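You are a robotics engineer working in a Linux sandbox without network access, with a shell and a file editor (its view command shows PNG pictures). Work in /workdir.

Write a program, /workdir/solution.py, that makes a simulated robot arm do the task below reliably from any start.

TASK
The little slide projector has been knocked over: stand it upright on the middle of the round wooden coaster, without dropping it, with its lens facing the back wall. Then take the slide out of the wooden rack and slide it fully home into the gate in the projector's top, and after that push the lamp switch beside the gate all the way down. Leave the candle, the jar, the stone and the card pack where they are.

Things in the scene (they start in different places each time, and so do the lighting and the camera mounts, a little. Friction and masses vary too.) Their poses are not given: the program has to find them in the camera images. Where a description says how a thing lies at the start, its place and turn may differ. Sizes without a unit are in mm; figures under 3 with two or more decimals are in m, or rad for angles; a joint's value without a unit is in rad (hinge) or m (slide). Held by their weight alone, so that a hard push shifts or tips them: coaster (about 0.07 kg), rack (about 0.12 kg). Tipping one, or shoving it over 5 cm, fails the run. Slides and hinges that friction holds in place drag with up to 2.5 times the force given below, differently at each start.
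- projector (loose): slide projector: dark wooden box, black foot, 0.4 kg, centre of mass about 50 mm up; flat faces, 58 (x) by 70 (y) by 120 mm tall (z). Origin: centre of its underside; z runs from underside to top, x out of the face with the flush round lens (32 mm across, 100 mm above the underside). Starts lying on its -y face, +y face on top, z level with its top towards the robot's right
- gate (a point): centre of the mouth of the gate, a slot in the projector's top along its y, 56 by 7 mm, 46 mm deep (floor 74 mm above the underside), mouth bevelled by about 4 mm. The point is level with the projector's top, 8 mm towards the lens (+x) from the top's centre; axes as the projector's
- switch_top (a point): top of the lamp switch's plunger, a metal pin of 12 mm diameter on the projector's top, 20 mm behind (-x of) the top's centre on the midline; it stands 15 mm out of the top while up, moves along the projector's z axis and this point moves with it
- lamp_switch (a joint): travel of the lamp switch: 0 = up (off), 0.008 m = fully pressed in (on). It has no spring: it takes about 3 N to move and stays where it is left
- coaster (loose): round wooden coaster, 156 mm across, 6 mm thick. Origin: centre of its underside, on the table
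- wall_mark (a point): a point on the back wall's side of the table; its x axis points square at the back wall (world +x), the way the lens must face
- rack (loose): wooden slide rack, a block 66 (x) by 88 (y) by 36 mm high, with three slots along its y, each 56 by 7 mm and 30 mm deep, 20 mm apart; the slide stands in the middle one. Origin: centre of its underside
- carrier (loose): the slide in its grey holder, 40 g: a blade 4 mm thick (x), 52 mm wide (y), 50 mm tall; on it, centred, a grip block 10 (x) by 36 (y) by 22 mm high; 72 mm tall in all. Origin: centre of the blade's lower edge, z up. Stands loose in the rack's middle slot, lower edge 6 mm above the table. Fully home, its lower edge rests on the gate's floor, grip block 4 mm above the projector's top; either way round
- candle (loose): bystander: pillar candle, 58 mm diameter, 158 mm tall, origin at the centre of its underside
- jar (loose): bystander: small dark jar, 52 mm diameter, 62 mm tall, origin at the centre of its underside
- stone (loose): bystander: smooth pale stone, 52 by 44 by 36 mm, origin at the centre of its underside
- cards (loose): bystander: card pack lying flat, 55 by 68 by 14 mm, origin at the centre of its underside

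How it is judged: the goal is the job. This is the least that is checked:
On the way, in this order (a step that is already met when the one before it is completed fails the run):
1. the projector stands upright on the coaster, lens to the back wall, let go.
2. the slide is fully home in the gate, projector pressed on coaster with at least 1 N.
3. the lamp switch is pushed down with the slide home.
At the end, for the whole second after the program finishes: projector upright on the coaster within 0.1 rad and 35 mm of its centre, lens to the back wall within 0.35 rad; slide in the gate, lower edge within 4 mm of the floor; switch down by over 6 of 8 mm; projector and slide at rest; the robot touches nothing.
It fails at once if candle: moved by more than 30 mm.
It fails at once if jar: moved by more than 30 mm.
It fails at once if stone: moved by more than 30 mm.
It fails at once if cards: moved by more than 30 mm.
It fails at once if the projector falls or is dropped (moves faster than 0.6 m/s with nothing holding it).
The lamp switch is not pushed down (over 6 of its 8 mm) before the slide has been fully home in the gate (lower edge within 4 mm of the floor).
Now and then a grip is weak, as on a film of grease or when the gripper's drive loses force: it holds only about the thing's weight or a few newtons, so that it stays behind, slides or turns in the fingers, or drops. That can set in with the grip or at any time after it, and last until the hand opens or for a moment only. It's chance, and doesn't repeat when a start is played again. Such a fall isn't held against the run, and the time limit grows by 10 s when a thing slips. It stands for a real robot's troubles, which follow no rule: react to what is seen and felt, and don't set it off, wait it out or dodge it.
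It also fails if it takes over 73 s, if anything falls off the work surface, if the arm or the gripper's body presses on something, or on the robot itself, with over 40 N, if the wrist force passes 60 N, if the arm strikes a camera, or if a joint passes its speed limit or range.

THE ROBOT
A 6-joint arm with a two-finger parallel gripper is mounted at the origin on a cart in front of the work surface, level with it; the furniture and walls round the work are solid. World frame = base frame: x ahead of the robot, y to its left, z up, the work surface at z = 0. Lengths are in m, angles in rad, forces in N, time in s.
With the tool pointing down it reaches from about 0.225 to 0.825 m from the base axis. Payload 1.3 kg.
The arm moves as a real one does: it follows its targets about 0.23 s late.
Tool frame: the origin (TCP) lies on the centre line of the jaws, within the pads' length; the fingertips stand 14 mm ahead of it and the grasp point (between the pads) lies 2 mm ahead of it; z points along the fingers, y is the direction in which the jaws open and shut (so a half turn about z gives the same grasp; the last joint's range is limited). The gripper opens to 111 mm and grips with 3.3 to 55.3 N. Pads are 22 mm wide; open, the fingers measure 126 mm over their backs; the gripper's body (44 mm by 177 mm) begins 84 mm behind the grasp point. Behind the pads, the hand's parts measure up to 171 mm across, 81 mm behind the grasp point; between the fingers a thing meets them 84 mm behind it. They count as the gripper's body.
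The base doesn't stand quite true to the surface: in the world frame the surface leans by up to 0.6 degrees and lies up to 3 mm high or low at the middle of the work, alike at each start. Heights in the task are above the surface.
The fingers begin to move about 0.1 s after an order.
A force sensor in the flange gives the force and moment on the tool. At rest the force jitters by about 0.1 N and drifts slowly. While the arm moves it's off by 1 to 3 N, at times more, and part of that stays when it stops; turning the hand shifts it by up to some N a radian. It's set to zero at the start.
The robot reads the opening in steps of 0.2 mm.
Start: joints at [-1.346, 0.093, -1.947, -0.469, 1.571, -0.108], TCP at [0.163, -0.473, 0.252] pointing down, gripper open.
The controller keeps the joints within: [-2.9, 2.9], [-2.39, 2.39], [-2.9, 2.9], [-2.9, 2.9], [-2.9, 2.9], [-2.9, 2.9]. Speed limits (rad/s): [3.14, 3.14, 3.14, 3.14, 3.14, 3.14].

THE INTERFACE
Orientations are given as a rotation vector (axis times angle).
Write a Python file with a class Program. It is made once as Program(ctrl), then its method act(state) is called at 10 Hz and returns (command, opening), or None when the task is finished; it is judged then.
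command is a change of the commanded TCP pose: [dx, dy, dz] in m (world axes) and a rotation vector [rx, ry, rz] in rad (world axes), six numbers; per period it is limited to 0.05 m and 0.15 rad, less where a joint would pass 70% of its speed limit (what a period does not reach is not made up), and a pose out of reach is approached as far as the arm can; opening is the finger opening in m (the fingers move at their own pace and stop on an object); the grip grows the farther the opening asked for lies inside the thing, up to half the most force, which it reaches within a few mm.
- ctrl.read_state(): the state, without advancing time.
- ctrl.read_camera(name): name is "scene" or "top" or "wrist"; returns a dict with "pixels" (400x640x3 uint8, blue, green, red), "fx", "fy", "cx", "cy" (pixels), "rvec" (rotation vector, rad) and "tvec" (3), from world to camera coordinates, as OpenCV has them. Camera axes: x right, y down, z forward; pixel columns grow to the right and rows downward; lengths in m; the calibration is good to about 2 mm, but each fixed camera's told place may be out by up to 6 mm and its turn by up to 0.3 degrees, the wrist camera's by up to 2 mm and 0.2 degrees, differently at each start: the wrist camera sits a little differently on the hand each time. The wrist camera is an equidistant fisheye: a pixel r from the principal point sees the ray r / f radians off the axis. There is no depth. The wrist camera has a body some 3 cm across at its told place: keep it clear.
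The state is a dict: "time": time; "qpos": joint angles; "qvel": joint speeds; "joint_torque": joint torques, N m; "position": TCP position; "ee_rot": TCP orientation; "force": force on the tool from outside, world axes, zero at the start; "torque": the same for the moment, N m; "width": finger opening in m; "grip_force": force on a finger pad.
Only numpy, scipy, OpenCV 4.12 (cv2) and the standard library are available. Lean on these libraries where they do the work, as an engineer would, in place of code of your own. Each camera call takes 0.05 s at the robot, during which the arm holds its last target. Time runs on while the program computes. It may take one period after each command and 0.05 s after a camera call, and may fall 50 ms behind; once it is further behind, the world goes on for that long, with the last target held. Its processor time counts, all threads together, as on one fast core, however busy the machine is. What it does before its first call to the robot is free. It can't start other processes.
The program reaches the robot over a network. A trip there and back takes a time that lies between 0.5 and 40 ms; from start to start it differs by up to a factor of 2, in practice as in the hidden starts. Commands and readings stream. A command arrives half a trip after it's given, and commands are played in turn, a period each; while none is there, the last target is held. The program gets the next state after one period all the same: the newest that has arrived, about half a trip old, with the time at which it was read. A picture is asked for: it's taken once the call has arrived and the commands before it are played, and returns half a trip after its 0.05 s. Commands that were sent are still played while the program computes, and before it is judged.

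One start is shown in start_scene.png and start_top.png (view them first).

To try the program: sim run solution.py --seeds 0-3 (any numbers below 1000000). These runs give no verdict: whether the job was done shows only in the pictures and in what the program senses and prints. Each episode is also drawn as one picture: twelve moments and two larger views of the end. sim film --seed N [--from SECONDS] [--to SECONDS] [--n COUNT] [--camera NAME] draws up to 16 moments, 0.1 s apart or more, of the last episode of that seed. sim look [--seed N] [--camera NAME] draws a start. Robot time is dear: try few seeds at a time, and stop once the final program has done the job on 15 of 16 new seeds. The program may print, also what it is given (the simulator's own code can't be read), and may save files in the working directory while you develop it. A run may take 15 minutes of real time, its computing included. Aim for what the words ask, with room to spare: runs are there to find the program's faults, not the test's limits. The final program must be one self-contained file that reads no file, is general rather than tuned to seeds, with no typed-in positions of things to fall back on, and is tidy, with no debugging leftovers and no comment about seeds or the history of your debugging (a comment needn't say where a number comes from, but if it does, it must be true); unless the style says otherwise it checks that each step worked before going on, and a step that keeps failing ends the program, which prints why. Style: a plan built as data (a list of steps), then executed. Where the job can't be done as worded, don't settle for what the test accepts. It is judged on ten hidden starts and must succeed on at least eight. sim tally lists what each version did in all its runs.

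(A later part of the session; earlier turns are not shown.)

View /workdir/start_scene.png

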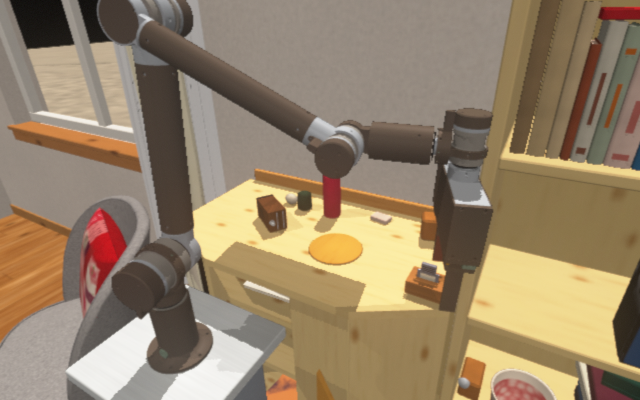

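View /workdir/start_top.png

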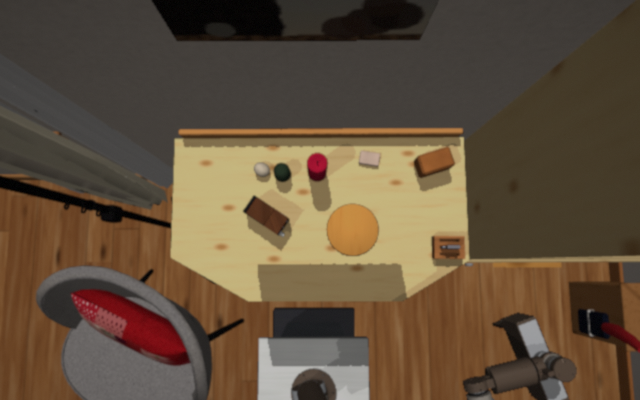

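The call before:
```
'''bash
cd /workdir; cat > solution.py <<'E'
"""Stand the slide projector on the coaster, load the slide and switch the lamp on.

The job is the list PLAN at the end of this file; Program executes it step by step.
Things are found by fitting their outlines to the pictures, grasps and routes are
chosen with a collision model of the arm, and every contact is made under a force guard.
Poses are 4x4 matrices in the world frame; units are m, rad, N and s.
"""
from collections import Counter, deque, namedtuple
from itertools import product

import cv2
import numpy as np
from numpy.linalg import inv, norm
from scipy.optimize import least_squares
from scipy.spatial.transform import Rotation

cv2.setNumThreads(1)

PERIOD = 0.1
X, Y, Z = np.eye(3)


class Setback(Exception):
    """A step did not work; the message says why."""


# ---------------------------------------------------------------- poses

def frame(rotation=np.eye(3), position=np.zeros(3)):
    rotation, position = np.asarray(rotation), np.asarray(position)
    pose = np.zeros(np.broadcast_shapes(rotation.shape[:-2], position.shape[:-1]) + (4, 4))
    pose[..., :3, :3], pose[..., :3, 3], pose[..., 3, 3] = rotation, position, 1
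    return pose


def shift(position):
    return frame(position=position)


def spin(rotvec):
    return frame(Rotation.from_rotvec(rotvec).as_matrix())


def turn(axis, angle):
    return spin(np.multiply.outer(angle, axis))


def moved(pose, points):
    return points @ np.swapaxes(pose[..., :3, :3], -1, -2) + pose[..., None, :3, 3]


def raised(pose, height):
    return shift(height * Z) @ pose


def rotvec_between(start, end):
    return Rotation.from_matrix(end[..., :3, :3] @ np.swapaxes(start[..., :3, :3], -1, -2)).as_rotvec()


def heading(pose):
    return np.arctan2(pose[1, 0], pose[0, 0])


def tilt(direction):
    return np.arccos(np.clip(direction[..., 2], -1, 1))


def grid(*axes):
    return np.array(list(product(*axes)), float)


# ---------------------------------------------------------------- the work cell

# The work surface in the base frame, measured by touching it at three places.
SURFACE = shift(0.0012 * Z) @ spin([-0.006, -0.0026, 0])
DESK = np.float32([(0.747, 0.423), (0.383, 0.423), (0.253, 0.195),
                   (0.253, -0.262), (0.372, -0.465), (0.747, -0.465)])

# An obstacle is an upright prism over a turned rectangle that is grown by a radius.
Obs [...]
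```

View /workdir/m.png

```text
0.0001743143185583551 9.43689570931383e-16 [[ 0.327 -0.945  0.     0.163]
 [-0.945 -0.327  0.    -0.473]
 [-0.    -0.    -1.     0.252]
 [ 0.     0.     0.     1.   ]]
0 0.4 0.03 [0.933 0.962 0.717 0.585 0.884 0.563 0.872] slant 45.0 0.0 0.0 1.0
1 0.43 0.03 [0.887 0.962 0.692 0.947 0.859 0.576 0.807] slant 30.0 0.0 0.0 1.0
Traceback (most recent call last):
  File "/workdir/dev/t1.py", line 22, in <module>
    g,goal=j.choose_grasp('projector',j.goals('projector'))
           ~~~~~~~~~~~~~~^^^^^^^^^^^^^^^^^^^^^^^^^^^^^^^^^^
  File "/workdir/solution.py", line 758, in choose_grasp
    raise Setback(f"there is no room to grasp the {name}")
solution.Setback: there is no room to grasp the projector
```

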